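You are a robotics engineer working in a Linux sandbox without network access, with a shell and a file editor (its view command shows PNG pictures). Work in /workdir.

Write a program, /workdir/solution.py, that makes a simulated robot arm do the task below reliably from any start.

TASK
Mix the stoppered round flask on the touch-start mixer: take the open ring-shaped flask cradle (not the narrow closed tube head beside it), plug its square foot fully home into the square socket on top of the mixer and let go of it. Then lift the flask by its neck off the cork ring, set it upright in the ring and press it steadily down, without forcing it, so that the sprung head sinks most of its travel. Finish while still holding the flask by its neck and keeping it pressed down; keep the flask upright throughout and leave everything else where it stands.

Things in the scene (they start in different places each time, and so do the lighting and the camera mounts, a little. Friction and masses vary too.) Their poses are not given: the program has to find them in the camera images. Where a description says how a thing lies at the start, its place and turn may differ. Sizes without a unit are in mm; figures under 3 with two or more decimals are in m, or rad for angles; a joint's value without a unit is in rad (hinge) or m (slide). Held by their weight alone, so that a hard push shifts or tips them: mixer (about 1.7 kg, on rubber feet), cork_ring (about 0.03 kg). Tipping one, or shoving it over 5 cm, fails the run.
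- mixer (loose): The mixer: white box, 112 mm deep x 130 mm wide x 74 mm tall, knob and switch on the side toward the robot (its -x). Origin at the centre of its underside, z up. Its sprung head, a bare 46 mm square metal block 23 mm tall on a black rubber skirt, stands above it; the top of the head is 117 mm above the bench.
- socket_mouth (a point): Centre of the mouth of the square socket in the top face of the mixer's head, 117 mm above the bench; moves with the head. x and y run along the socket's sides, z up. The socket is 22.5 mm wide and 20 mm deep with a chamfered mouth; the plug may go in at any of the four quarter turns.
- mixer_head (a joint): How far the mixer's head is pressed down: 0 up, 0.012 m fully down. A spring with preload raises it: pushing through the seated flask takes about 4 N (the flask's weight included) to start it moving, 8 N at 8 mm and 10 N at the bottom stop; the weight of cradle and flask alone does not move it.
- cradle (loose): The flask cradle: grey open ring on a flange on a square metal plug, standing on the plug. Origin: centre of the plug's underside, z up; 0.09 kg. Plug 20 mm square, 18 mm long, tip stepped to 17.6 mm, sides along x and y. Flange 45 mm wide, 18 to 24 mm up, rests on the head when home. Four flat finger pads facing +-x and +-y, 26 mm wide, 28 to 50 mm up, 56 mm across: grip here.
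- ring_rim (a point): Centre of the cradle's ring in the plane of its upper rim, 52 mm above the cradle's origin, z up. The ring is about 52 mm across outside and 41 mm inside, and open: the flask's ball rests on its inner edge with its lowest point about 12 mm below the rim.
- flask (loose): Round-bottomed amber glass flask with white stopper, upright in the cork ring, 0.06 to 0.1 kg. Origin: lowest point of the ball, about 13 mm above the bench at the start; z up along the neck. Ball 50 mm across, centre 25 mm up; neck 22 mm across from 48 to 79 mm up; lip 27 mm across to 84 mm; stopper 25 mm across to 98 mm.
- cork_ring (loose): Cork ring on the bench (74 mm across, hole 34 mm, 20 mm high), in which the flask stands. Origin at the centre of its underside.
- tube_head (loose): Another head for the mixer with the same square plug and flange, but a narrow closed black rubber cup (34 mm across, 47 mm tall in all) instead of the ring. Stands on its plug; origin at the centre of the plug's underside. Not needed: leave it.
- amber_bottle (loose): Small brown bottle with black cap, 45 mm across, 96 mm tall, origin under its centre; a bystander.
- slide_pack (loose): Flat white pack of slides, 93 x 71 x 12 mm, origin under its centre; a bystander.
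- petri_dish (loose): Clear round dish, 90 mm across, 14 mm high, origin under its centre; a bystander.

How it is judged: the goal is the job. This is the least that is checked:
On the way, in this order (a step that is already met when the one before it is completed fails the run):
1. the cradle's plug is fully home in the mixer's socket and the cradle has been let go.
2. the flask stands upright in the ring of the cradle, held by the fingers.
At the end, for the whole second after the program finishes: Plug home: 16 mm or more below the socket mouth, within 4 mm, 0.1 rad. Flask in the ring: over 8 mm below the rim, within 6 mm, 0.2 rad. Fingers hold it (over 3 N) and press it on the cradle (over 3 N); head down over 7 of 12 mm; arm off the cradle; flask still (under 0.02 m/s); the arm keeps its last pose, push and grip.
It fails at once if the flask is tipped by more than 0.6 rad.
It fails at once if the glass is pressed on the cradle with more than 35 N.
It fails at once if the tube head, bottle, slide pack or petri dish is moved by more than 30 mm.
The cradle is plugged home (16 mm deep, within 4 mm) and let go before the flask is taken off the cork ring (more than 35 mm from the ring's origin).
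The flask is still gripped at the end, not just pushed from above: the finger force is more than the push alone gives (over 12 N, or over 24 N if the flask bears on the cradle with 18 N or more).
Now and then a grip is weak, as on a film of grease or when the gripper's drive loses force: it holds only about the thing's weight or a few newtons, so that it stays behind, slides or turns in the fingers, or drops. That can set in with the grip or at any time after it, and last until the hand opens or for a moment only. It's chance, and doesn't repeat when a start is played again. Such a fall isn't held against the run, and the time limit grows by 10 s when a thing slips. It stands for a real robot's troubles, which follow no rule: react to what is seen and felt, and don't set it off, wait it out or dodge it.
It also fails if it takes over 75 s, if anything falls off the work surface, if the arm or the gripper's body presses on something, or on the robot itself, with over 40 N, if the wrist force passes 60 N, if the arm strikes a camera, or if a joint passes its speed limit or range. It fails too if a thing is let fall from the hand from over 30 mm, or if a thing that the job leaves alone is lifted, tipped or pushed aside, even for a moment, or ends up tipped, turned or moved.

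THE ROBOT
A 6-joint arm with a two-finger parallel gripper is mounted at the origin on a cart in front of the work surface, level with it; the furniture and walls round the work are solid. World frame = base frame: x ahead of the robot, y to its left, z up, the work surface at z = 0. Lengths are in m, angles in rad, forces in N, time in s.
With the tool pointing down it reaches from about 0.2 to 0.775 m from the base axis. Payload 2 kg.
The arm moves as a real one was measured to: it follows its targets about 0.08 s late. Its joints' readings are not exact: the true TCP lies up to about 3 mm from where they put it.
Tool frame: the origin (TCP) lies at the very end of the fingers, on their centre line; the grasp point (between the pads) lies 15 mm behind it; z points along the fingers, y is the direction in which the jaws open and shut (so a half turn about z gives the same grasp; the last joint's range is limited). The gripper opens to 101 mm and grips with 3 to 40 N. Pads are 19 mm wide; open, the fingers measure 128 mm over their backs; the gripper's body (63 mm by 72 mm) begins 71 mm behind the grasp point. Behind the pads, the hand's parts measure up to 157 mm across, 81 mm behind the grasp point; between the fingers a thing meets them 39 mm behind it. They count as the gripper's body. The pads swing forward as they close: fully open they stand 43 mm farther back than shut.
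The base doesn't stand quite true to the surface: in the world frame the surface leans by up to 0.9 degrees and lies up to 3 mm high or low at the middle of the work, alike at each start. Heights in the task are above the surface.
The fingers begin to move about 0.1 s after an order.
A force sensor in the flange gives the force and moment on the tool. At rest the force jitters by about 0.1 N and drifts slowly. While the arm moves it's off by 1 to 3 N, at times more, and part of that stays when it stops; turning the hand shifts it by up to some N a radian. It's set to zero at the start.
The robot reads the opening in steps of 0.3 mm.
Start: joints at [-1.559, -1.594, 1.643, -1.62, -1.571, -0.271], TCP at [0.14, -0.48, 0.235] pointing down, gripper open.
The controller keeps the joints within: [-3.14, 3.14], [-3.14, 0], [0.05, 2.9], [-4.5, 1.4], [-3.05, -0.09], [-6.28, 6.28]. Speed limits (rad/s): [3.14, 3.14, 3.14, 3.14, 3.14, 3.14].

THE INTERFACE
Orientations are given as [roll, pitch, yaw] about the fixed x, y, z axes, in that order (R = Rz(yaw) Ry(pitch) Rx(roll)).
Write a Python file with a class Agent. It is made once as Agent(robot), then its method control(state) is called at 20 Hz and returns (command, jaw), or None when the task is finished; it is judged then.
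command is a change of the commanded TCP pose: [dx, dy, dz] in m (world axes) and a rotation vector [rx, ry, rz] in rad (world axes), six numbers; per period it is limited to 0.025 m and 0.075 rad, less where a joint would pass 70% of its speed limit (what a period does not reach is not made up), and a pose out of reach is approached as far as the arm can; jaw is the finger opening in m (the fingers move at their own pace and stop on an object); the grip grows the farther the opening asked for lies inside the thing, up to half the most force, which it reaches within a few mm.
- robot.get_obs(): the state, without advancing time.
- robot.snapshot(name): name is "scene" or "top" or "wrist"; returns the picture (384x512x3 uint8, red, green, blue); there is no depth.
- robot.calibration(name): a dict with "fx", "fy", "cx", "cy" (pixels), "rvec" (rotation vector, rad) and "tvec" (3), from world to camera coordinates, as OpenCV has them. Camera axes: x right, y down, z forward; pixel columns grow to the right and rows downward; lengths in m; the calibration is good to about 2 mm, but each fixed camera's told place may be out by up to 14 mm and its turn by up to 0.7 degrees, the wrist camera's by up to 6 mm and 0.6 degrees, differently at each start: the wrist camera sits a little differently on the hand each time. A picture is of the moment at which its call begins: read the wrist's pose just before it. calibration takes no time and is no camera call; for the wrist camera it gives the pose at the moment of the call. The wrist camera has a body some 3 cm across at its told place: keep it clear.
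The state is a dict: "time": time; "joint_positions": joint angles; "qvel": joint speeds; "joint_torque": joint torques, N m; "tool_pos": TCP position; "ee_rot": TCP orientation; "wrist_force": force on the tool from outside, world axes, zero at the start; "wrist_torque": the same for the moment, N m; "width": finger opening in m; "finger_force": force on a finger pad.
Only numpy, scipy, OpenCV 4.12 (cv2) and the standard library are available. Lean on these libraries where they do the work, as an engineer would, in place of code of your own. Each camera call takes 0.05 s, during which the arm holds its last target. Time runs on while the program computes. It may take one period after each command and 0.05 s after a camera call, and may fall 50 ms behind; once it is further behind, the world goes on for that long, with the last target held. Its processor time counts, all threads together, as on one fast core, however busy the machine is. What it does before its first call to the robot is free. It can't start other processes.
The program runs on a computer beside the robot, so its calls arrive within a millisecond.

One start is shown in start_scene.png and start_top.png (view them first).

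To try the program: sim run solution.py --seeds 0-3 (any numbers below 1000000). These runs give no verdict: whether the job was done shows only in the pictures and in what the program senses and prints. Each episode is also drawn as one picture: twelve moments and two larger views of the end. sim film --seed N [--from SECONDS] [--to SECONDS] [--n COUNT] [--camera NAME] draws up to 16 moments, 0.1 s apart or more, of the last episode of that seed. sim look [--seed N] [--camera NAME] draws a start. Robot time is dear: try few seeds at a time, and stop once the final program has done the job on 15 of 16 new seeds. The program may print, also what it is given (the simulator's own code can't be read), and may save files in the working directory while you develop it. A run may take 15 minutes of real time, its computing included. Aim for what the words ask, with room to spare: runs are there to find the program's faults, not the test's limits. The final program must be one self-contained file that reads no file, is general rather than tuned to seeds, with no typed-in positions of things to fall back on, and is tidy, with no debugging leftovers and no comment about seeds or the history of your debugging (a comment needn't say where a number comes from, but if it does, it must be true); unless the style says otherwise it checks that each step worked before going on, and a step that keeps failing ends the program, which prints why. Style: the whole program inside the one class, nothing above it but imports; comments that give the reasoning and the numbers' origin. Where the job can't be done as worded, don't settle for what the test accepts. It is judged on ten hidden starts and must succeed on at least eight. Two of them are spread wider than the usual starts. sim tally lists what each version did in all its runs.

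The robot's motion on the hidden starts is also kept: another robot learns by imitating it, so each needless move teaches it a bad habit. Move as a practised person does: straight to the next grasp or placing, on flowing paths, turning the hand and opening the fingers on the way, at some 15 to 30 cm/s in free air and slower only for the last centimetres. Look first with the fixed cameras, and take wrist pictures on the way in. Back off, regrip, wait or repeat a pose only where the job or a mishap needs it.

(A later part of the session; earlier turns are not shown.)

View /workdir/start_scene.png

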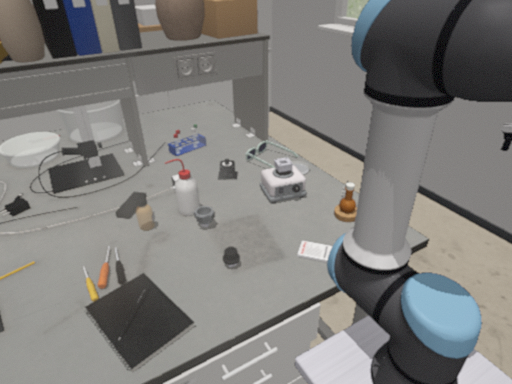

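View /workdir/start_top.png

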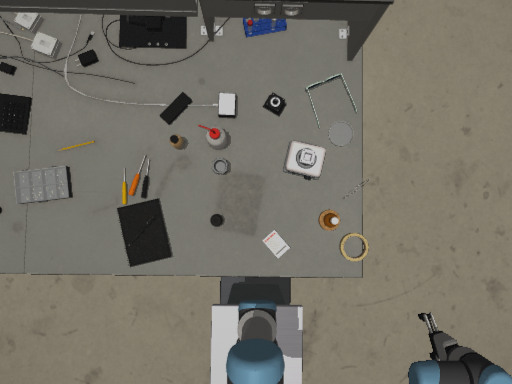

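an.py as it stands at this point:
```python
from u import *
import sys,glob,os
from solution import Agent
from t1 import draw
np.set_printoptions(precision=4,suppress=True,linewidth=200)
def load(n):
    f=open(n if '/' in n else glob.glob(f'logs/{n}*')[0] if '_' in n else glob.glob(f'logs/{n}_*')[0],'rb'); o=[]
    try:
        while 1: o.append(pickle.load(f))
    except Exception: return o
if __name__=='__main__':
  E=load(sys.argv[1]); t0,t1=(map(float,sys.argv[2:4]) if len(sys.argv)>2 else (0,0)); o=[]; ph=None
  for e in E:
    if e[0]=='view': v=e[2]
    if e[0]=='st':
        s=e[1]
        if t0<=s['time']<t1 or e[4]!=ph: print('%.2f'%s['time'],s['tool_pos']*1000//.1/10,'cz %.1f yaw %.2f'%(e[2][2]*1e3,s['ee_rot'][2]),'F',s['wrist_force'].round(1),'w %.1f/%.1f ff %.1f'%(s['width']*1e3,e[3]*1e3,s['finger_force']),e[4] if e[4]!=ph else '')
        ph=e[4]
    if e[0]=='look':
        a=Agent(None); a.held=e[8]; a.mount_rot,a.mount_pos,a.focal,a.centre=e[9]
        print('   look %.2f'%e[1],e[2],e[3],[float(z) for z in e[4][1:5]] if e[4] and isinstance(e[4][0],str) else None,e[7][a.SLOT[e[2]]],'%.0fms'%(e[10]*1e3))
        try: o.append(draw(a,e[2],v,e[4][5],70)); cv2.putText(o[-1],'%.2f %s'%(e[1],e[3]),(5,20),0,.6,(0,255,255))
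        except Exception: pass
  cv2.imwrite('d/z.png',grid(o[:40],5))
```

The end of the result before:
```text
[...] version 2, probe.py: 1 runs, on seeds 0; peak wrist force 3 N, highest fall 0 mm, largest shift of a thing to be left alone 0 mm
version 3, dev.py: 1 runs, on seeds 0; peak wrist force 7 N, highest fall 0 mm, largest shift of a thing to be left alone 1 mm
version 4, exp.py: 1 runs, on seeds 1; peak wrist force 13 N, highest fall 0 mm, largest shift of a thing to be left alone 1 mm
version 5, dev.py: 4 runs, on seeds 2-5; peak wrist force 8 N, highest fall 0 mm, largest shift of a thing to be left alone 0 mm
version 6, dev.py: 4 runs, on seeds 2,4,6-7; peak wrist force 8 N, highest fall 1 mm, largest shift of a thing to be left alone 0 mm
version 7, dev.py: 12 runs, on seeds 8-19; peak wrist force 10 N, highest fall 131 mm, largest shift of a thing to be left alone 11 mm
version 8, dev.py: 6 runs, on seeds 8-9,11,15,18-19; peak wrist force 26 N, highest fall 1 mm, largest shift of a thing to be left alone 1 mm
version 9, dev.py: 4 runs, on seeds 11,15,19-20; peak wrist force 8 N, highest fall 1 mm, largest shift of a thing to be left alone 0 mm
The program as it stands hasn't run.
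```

```bash
cd /workdir && sed -n 705,795p solution.py; cat d/last.txt; ls logs | sort -n | tail -8
```

```bash
cd /workdir && python3 sm.py $(ls logs | sort -n | tail -10 | sed 's/.pkl//'); python3 an.py 28 8.5 16 | grep -v look | sed -n 1,200p
```

```text
                cut = eye + ray * ((centre[2] - eye[2]) / ray[:, 2:])
                free &= np.linalg.norm(cut - centre, axis=1) > radius
        return free

    def _in_view(self, name):
        view = self._view(picture=False)
        return self._unhidden(name, self._features(name, view, self.x)[0], view, self.x).mean() > (
            0.45 if name in self.last_seen else 0.8)

    @staticmethod
    def _arc(radius, z, angles):
        """Points on a level circle and its tangents there."""
        c, s = np.cos(angles), np.sin(angles)
        return np.column_stack([radius * c, radius * s, z + 0 * c, -s, c, 0 * c])

    @staticmethod
    def _line(a, b, count):
        """Points on a straight edge, short of its corners, and its direction."""
        a, b = np.array(a), np.array(b)
        t = (np.arange(count)[:, None] + 1) / (count + 1)
        return np.hstack([a + t * (b - a), 0 * t + (b - a) / np.linalg.norm(b - a)])

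    def _cradle_edges(self):
        """The cradle's rim, inside and out, and the outlines of its four pads. The stated
        sizes are trimmed by under 0.6 mm, to where the edges were measured in wrist pictures."""
        corners = [(0.0277, -0.013, 0.05), (0.0277, 0.013, 0.05), (0.0277, 0.013, 0.028), (0.0277, -0.013, 0.028)]
        quarter = np.vstack([self._line(corners[i - 1], corners[i], 8 if i % 2 else 3) for i in range(4)] + [
            self._line((0.028, 0.013, 0.05), (0.0225, 0.013, 0.05), 1),
            self._line((0.0225, -0.013, 0.05), (0.028, -0.013, 0.05), 1),
            self._arc(0.0255, self.RIM_Z, np.radians([37, 42, 48, 53])),
            self._arc(0.021, self.RIM_Z, np.radians(np.arange(0, 90, 10)))])
        turns = Rotation.from_euler("z", np.arange(4) * np.pi / 2)
        return np.vstack([np.hstack([t.apply(quarter[:, :3]), t.apply(quarter[:, 3:])]) for t in turns])

    def _features(self, name, view, x):
        """Points of a thing that face the camera, and the edge direction at each (none for screws)."""
        if name == "screws":
            return self.SCREWS, None
        eye = self._eye(name, view, x)
        if name == "mixer":
            # The head's top, and as much of the collar as the head's block does not hide.
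            collar = self._arc(self.COLLAR, 0.074 - self.MOUTH_Z, np.linspace(0, 2 * np.pi, 60, endpoint=False))
            sight = (eye - collar[:, :3]) / (eye[2] - collar[:, 2:3])
            hidden = [abs(collar[:, :2] + rise * sight[:, :2]).max(axis=1) < 0.025 for rise in (0.02, 0.032, 0.043)]
            corners = 0.023 * np.array([[1, 1, 0], [-1, 1, 0], [-1, -1, 0], [1, -1, 0]])
            edges = np.vstack([collar[~np.any(hidden, axis=0)]]
                              + [self._line(corners[i - 1], corners[i], 7) for i in range(4)])
        elif name == "cradle":
            edges = self.cradle_edges
            ray = eye - edges[:, :3]
            ray /= np.linalg.norm(ray, axis=1, keepdims=True)
            px, py, pz = (edges[:, None, :3] + ray[:, None] * np.linspace(0.002, 0.03, 8)[:, None]).T
            r, wide, narrow = np.hypot(px, py), np.maximum(abs(px), abs(py)), np.minimum(abs(px), abs(py))
            solid = (r > 0.021) & (((r < 0.0255) & (pz < self.RIM_Z)) | ((wide < 0.0275) & (narrow < 0.013) & (pz < 0.05)))
            edges = edges[~solid.any(axis=0)]
        else:
            # The stopper's top, the near side of its foot and the near side of the ball's
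            # outline, with the radii measured in wrist pictures.
            facing = np.arctan2(eye[1], eye[0])
            sight = eye - 0.025 * self.UP
            k = 0.025 / np.linalg.norm(sight)
            ball = self._arc(0.0253 * np.sqrt(1 - k * k), 0.025 * k, np.linspace(-1.7, 1.7, 24))
            tilt = Rotation.from_euler("yz", [np.arctan2(np.hypot(*sight[:2]), sight[2]), facing])
            edges = np.vstack([self._arc(0.0119, 0.098, np.linspace(0, 2 * np.pi, 36, endpoint=False)),
                               self._arc(0.0127, 0.084, facing + np.linspace(-0.9, 0.9, 10)),
                               np.hstack([tilt.apply(ball[:, :3]) + 0.025 * self.UP, tilt.apply(ball[:, 3:])])])
        return edges[:, :3], edges[:, 3:]

    def _project(self, name, points, tangents, view, x):
        """Pixels of edge points and the unit normals of the edges there."""
        uv = self._pixels(name, points, view, x)
        along = self._pixels(name, points + 0.001 * tangents, view, x) - uv
        return uv, along[:, ::-1] * (-1, 1) / np.linalg.norm(along, axis=1, keepdims=True)

    @staticmethod
    def _doubled(normals):
        return np.column_stack([normals[:, 0] ** 2 - normals[:, 1] ** 2, 2 * normals[:, 0] * normals[:, 1]])

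    @staticmethod
    def _crop(image, uv, margin):
        corner = np.floor(uv.min(axis=0)).astype(int) - margin
        size = np.ceil(np.ptp(uv, axis=0)).astype(int) + 2 * margin + 2
        return cv2.getRectSubPix(image, tuple(size.tolist()), tuple((corner + (size - 1) / 2).tolist())), corner

    @staticmethod
    def _edge_field(image):
        """Edge strength (0 to 1) as a vector at twice the edge's angle, so that either
        polarity counts. Colour edges count too: they survive where shadows hide the others."""
        rgb = cv2.GaussianBlur(image.astype(np.float32), (0, 0), 0.9)
        grey = rgb.mean(axis=2)
        level = cv2.blur(grey, (31, 31)) + 20
seed 11: ran (22.3 s)
  peaks : {'wrist_N': 8.38, 'joint_speed': 0.27}
    log 29_1df7.pkl
    13.1 s, flask: the grip is weak
    17.2 s, flask: the grip is weak
seed 15: ran (13.85 s)
  peaks : {'wrist_N': 8.54, 'joint_speed': 0.47}
    log 28_0077.pkl
seed 19: ran (13.9 s)
  peaks : {'wrist_N': 8.15, 'joint_speed': 0.4}
    log 30_9e29.pkl
seed 20: ran (16.05 s)
  peaks : {'wrist_N': 8.4, 'joint_speed': 0.38}
    log 31_afa8.pkl
    11.0 s, flask: the grip is weak
4 run
24_1681.pkl
25_dd4a.pkl
26_8649.pkl
27_63ad.pkl
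28_0077.pkl
29_1df7.pkl
30_9e29.pkl
31_afa8.pkl
```

```text
0.00 [ 139.5 -480.2  234.9] cz 235.0 yaw -1.29 F [0. 0. 0.] w 100.8/66.0 ff 0.0 _reach/_travel
3.95 [485.7 187.9  15. ] cz 19.0 yaw -1.77 F [ 0.5 -0.5  0.6] w 65.9/51.0 ff 0.0 _fit_cradle/_fingers_settled
4.15 [485.9 187.9  14.6] cz 20.7 yaw -1.77 F [ 0.2 -0.4  8.1] w 55.7/51.0 ff 18.4 _fit_cradle/_carry/_travel
7.05 [ 542.3 -102.   117.8] cz 116.7 yaw -1.82 F [-0.5 -0.2  5.2] w 55.7/66.0 ff 21.7 _fit_cradle/_let_go/_fingers_settled
7.25 [ 542.3 -102.   116.1] cz 118.4 yaw -1.82 F [ 0.8 -1.1  1.2] w 65.6/66.0 ff 0.0 _reach/_travel
8.50 [ 445.5 -228.1  153.6] cz 120.3 yaw -1.82 F [ 0.2 -1.5  2.4] w 38.9/39.0 ff 0.0 
8.55 [ 443.1 -231.5  141. ] cz 106.8 yaw -1.82 F [-0.5 -2.2  1.5] w 38.9/39.0 ff 0.0 
8.65 [ 440.9 -233.2  120.8] cz 95.1 yaw -1.82 F [-0.2  0.2  2.6] w 38.9/39.0 ff 0.0 
8.70 [ 441.6 -234.   112.3] cz 85.2 yaw -1.82 F [ 0.5 -0.7  1.4] w 38.9/39.0 ff 0.0 
8.75 [ 441.7 -234.   101.2] cz 77.1 yaw -1.82 F [ 0.6 -1.   0.7] w 38.9/39.0 ff 0.0 
8.80 [ 441.6 -233.9   90.5] cz 70.7 yaw -1.82 F [ 0.7 -1.1 -0.8] w 38.9/39.0 ff 0.0 
8.85 [ 441.6 -233.8   81.5] cz 66.0 yaw -1.82 F [ 0.5 -0.7 -0.1] w 38.9/39.0 ff 0.0 
8.90 [ 441.7 -233.8   74.1] cz 63.2 yaw -1.82 F [ 0.1 -0.6  0.2] w 38.9/39.0 ff 0.0 
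8.95 [ 441.7 -233.8   68.6] cz 61.2 yaw -1.82 F [ 0.2 -0.3 -0.4] w 38.9/39.0 ff 0.0 
9.00 [ 441.7 -233.9   64.8] cz 59.3 yaw -1.82 F [ 0.8 -0.6  0.6] w 38.9/39.0 ff 0.0 
9.05 [ 441.8 -233.9   62.2] cz 58.8 yaw -1.82 F [ 0.3 -0.6  1.1] w 38.9/39.0 ff 0.0 
9.10 [ 442.  -234.    60.4] cz 58.4 yaw -1.82 F [ 0.9 -0.4  0.7] w 38.9/39.0 ff 0.0 
9.15 [ 441.9 -234.    59.2] cz 58.4 yaw -1.82 F [ 0.9 -0.4  0.3] w 38.9/29.0 ff 0.0 _mix_flask/_grip_flask/_wait
9.20 [ 442.  -234.    58.6] cz 58.4 yaw -1.82 F [ 0.7 -0.6  0.8] w 38.9/27.5 ff 0.0 _mix_flask/_grip_flask
9.25 [ 442.  -234.1   58.4] cz 58.4 yaw -1.82 F [ 0.5 -0.6  1.2] w 38.9/26.0 ff 0.0 
9.30 [ 442.  -234.1   58.3] cz 58.4 yaw -1.82 F [ 0.8 -0.9  0.8] w 34.1/24.5 ff 0.0 
9.35 [ 442.  -234.1   58.3] cz 58.4 yaw -1.82 F [ 0.7 -0.8  0.7] w 28.1/23.0 ff 0.0 
9.40 [ 442.  -234.1   58.3] cz 58.4 yaw -1.82 F [ 0.5 -0.7  0.9] w 26.1/21.5 ff 0.0 
9.45 [ 442.  -234.1   58.3] cz 58.4 yaw -1.82 F [ 0.6 -0.7  1.1] w 24.4/20.0 ff 0.0 
9.50 [ 442.1 -234.1   58.4] cz 58.4 yaw -1.82 F [ 1.2 -0.4  1.7] w 23.0/18.5 ff 1.0 
9.55 [ 442.2 -234.2   58.5] cz 58.4 yaw -1.82 F [ 1.  -0.6  2.9] w 21.9/17.0 ff 5.3 
9.60 [ 442.2 -234.2   58.6] cz 58.4 yaw -1.82 F [ 0.9 -0.5  2.9] w 21.3/15.5 ff 15.7 
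9.65 [ 442.2 -234.2   58.6] cz 58.4 yaw -1.82 F [ 1.2 -0.4  3.1] w 21.3/15.5 ff 15.7 _mix_flask/_grip_flask/_fingers_settled
9.70 [ 442.2 -234.2   58.6] cz 58.4 yaw -1.82 F [ 1.2 -0.4  2.6] w 21.3/15.5 ff 15.7 
9.75 [ 442.2 -234.2   58.6] cz 58.4 yaw -1.82 F [ 0.9 -0.7  2.9] w 21.3/15.5 ff 15.7 
9.80 [ 442.2 -234.2   58.6] cz 60.2 yaw -1.82 F [ 1.2 -0.4  2.7] w 21.3/15.5 ff 15.7 _mix_flask/_carry/_travel
9.85 [ 442.1 -234.1   58.7] cz 63.7 yaw -1.82 F [ 1.6 -0.6  0.7] w 21.3/15.5 ff 15.6 
9.90 [ 441.9 -234.    59.6] cz 68.9 yaw -1.82 F [ 1.  -0.5 -1.6] w 21.3/15.5 ff 15.5 
9.95 [ 441.8 -233.8   62.1] cz 75.9 yaw -1.82 F [ 1.  -0.3 -1.3] w 21.3/15.5 ff 15.5 
10.00 [ 441.7 -233.8   66.4] cz 84.7 yaw -1.82 F [ 1.3  0.3 -1.9] w 21.3/15.5 ff 15.5 
10.10 [ 442.  -234.    75.7] cz 95.2 yaw -1.82 F [ 0.6 -1.  -1.6] w 21.3/15.5 ff 15.5 
10.15 [ 441.5 -233.6   81.1] cz 107.4 yaw -1.82 F [-0.2 -1.5 -2.5] w 21.3/15.5 ff 15.5 
10.20 [ 441.4 -233.5   90. ] cz 121.4 yaw -1.82 F [ 0.4 -0.4 -2.3] w 21.3/15.5 ff 15.5 
10.25 [ 441.4 -233.4  101.3] cz 135.5 yaw -1.82 F [-0.1 -1.  -0.4] w 21.3/15.5 ff 15.5 
10.30 [ 441.4 -233.3  114.3] cz 149.6 yaw -1.82 F [-0.8 -0.9 -0.9] w 21.3/15.5 ff 15.5 
10.35 [ 441.7 -232.7  128.2] cz 163.5 yaw -1.82 F [-0.3 -0.4 -1.4] w 21.3/15.5 ff 15.5 
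10.40 [ 442.4 -231.6  142.3] cz 177.2 yaw -1.82 F [-1.  -0.6 -1.5] w 21.3/15.5 ff 15.5 
10.45 [ 443.4 -229.8  156.3] cz 190.5 yaw -1.82 F [ 0.4 -2.2 -0.3] w 21.3/15.5 ff 15.5 
10.50 [ 445.1 -227.3  170.1] cz 203.0 yaw -1.82 F [-0.  -1.4 -0.2] w 21.3/15.5 ff 15.5 
10.60 [ 448.8 -222.5  189.9] cz 214.3 yaw -1.82 F [-0.2 -1.7 -1.5] w 21.3/15.5 ff 15.5 
10.65 [ 450.7 -218.6  197.7] cz 223.8 yaw -1.82 F [-1.5 -1.  -3.1] w 21.3/15.5 ff 15.5 
10.70 [ 454.8 -213.1  208.2] cz 230.9 yaw -1.82 F [ 0.8 -1.9 -0.3] w 21.3/15.5 ff 15.5 
10.75 [ 460.5 -206.   218.5] cz 235.4 yaw -1.82 F [-0.2 -1.6  0.2] w 21.3/15.5 ff 15.5 
10.80 [ 467.2 -197.2  226.7] cz 237.4 yaw -1.82 F [-0.3 -1.3  0.8] w 21.3/15.5 ff 15.5 
10.85 [ 474.8 -187.3  232.5] cz 237.6 yaw -1.82 F [ 0.5 -0.8  1. ] w 21.3/15.5 ff 15.5 
10.90 [ 482.9 -176.6  235.8] cz 237.2 yaw -1.82 F [ 0.2 -0.8  0.1] w 21.3/15.5 ff 15.5 
10.95 [ 491.2 -165.5  237. ] cz 236.4 yaw -1.82 F [ 0.3 -0.9  0.3] w 21.3/15.5 ff 15.5 
11.00 [ 499.7 -154.4  237. ] cz 234.8 yaw -1.82 F [ 0.7  0.7 -0.6] w 21.3/15.5 ff 15.5 
11.05 [ 508.1 -143.3  236.3] cz 232.7 yaw -1.82 F [ 0.6  0.4 -1.2] w 21.3/15.5 ff 15.5 
11.10 [ 516.4 -132.4  235.1] cz 229.7 yaw -1.82 F [ 0.3 -0.1 -0.1] w 21.3/15.5 ff 15.5 
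11.15 [ 523.9 -122.5  233.1] cz 225.7 yaw -1.82 F [0.5 0.6 0.7] w 21.3/15.5 ff 15.5 
11.20 [ 530.4 -114.1  230.5] cz 221.0 yaw -1.82 F [1.5 0.9 1.1] w 21.3/15.5 ff 15.5 
11.25 [ 535.5 -107.4  227. ] cz 215.1 yaw -1.82 F [1.  1.5 0.6] w 21.3/15.5 ff 15.5 
11.30 [ 539.1 -102.8  222.5] cz 207.2 yaw -1.82 F [1.5 0.3 0.3] w 21.3/15.5 ff 15.5 
11.35 [ 541.  -100.4  217.1] cz 200.8 yaw -1.82 F [0.8 0.1 0.3] w 21.3/15.5 ff 15.5 
11.40 [541.7 -99.7 210.4] cz 196.2 yaw -1.82 F [ 1.4 -0.8 -0.8] w 21.3/15.5 ff 15.5 
11.45 [541.8 -99.5 203.6] cz 193.4 yaw -1.82 F [ 0.8 -1.3 -0.6] w 21.3/15.5 ff 15.5 
11.50 [541.7 -99.5 198.1] cz 191.4 yaw -1.82 F [ 1.  -0.5 -1. ] w 21.3/15.5 ff 15.5 
11.55 [541.7 -99.6 194.3] cz 189.4 yaw -1.82 F [ 0.6  0.2 -0.3] w 21.3/15.5 ff 15.5 
11.60 [541.8 -99.7 191.7] cz 187.4 yaw -1.82 F [ 0.7 -0.6  0.4] w 21.3/15.5 ff 15.5 
11.65 [541.9 -99.7 189.7] cz 185.4 yaw -1.82 F [ 0.2 -0.4  0.1] w 21.3/15.5 ff 15.5 
11.70 [541.9 -99.8 187.7] cz 183.4 yaw -1.82 F [ 0.5 -0.7  0.2] w 21.3/15.5 ff 15.5 
11.75 [542.  -99.8 185.7] cz 181.6 yaw -1.82 F [ 0.9 -0.6  0.2] w 21.3/15.5 ff 15.5 
11.80 [542.1 -99.8 183.9] cz 180.6 yaw -1.82 F [0.4 0.2 4.7] w 21.3/15.5 ff 15.9 _mix_flask/_press/_slide
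11.85 [542.1 -99.9 182.2] cz 179.6 yaw -1.82 F [-0.7  0.1  5.1] w 21.3/15.5 ff 15.9 
11.90 [542.2 -99.9 180.9] cz 178.6 yaw -1.82 F [-0.7  0.1  6.3] w 21.3/15.5 ff 16.0 
11.95 [542.2 -99.9 179.9] cz 177.6 yaw -1.82 F [-0.9  0.1  6.7] w 21.3/15.5 ff 16.0 
12.00 [542.2 -99.9 178.9] cz 176.6 yaw -1.82 F [-1.3  0.   7.3] w 21.3/15.5 ff 16.1 
12.05 [ 542.3 -100.   178. ] cz 175.6 yaw -1.82 F [-1.3  0.3  7.4] w 21.3/15.5 ff 16.1 
12.10 [ 542.3 -100.   177. ] cz 174.6 yaw -1.82 F [-1.1  0.3  8. ] w 21.3/15.5 ff 16.2 
12.15 [ 542.3 -100.   176.1] cz 174.1 yaw -1.82 F [-1.5 -0.1  8.3] w 21.3/15.5 ff 16.2 
12.20 [ 542.3 -100.   175.1] cz 174.1 yaw -1.82 F [-1.1 -0.2  9.3] w 21.3/15.5 ff 16.2 _mix_flask/_press/_wait
12.25 [ 542.3 -100.   174.5] cz 174.1 yaw -1.82 F [-1.4  0.2  9. ] w 21.3/15.5 ff 16.2 
12.30 [ 542.3 -100.   174.2] cz 174.1 yaw -1.82 F [-1.2  0.3  9.4] w 21.3/15.5 ff 16.2 
12.35 [ 542.3 -100.   174.2] cz 174.1 yaw -1.82 F [-1.3  0.3  9.4] w 21.3/15.5 ff 16.3 
12.40 [ 542.3 -100.   174.2] cz 174.1 yaw -1.82 F [-1.6  0.5  9.5] w 21.3/15.5 ff 16.3 
12.45 [ 542.3 -100.   174.2] cz 174.1 yaw -1.82 F [-1.4  0.7  9.3] w 21.3/15.5 ff 16.3 
12.50 [ 542.3 -100.   174.2] cz 174.1 yaw -1.82 F [-1.2  0.7  9.3] w 21.3/15.5 ff 16.3 
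Traceback (most recent call last):
  File "/workdir/sm.py", line 7, in <module>
    r+=' lag %.1f'%(1e3*L[-1][7][24])+' moved '+' '.join('%s%.1f'%(e[2][0],e[3]) for e in E if e[0]=='moved')+'\n    '
                        ~~~~~~~~^^^^
IndexError: index 24 is out of bounds for axis 0 with size 24
```

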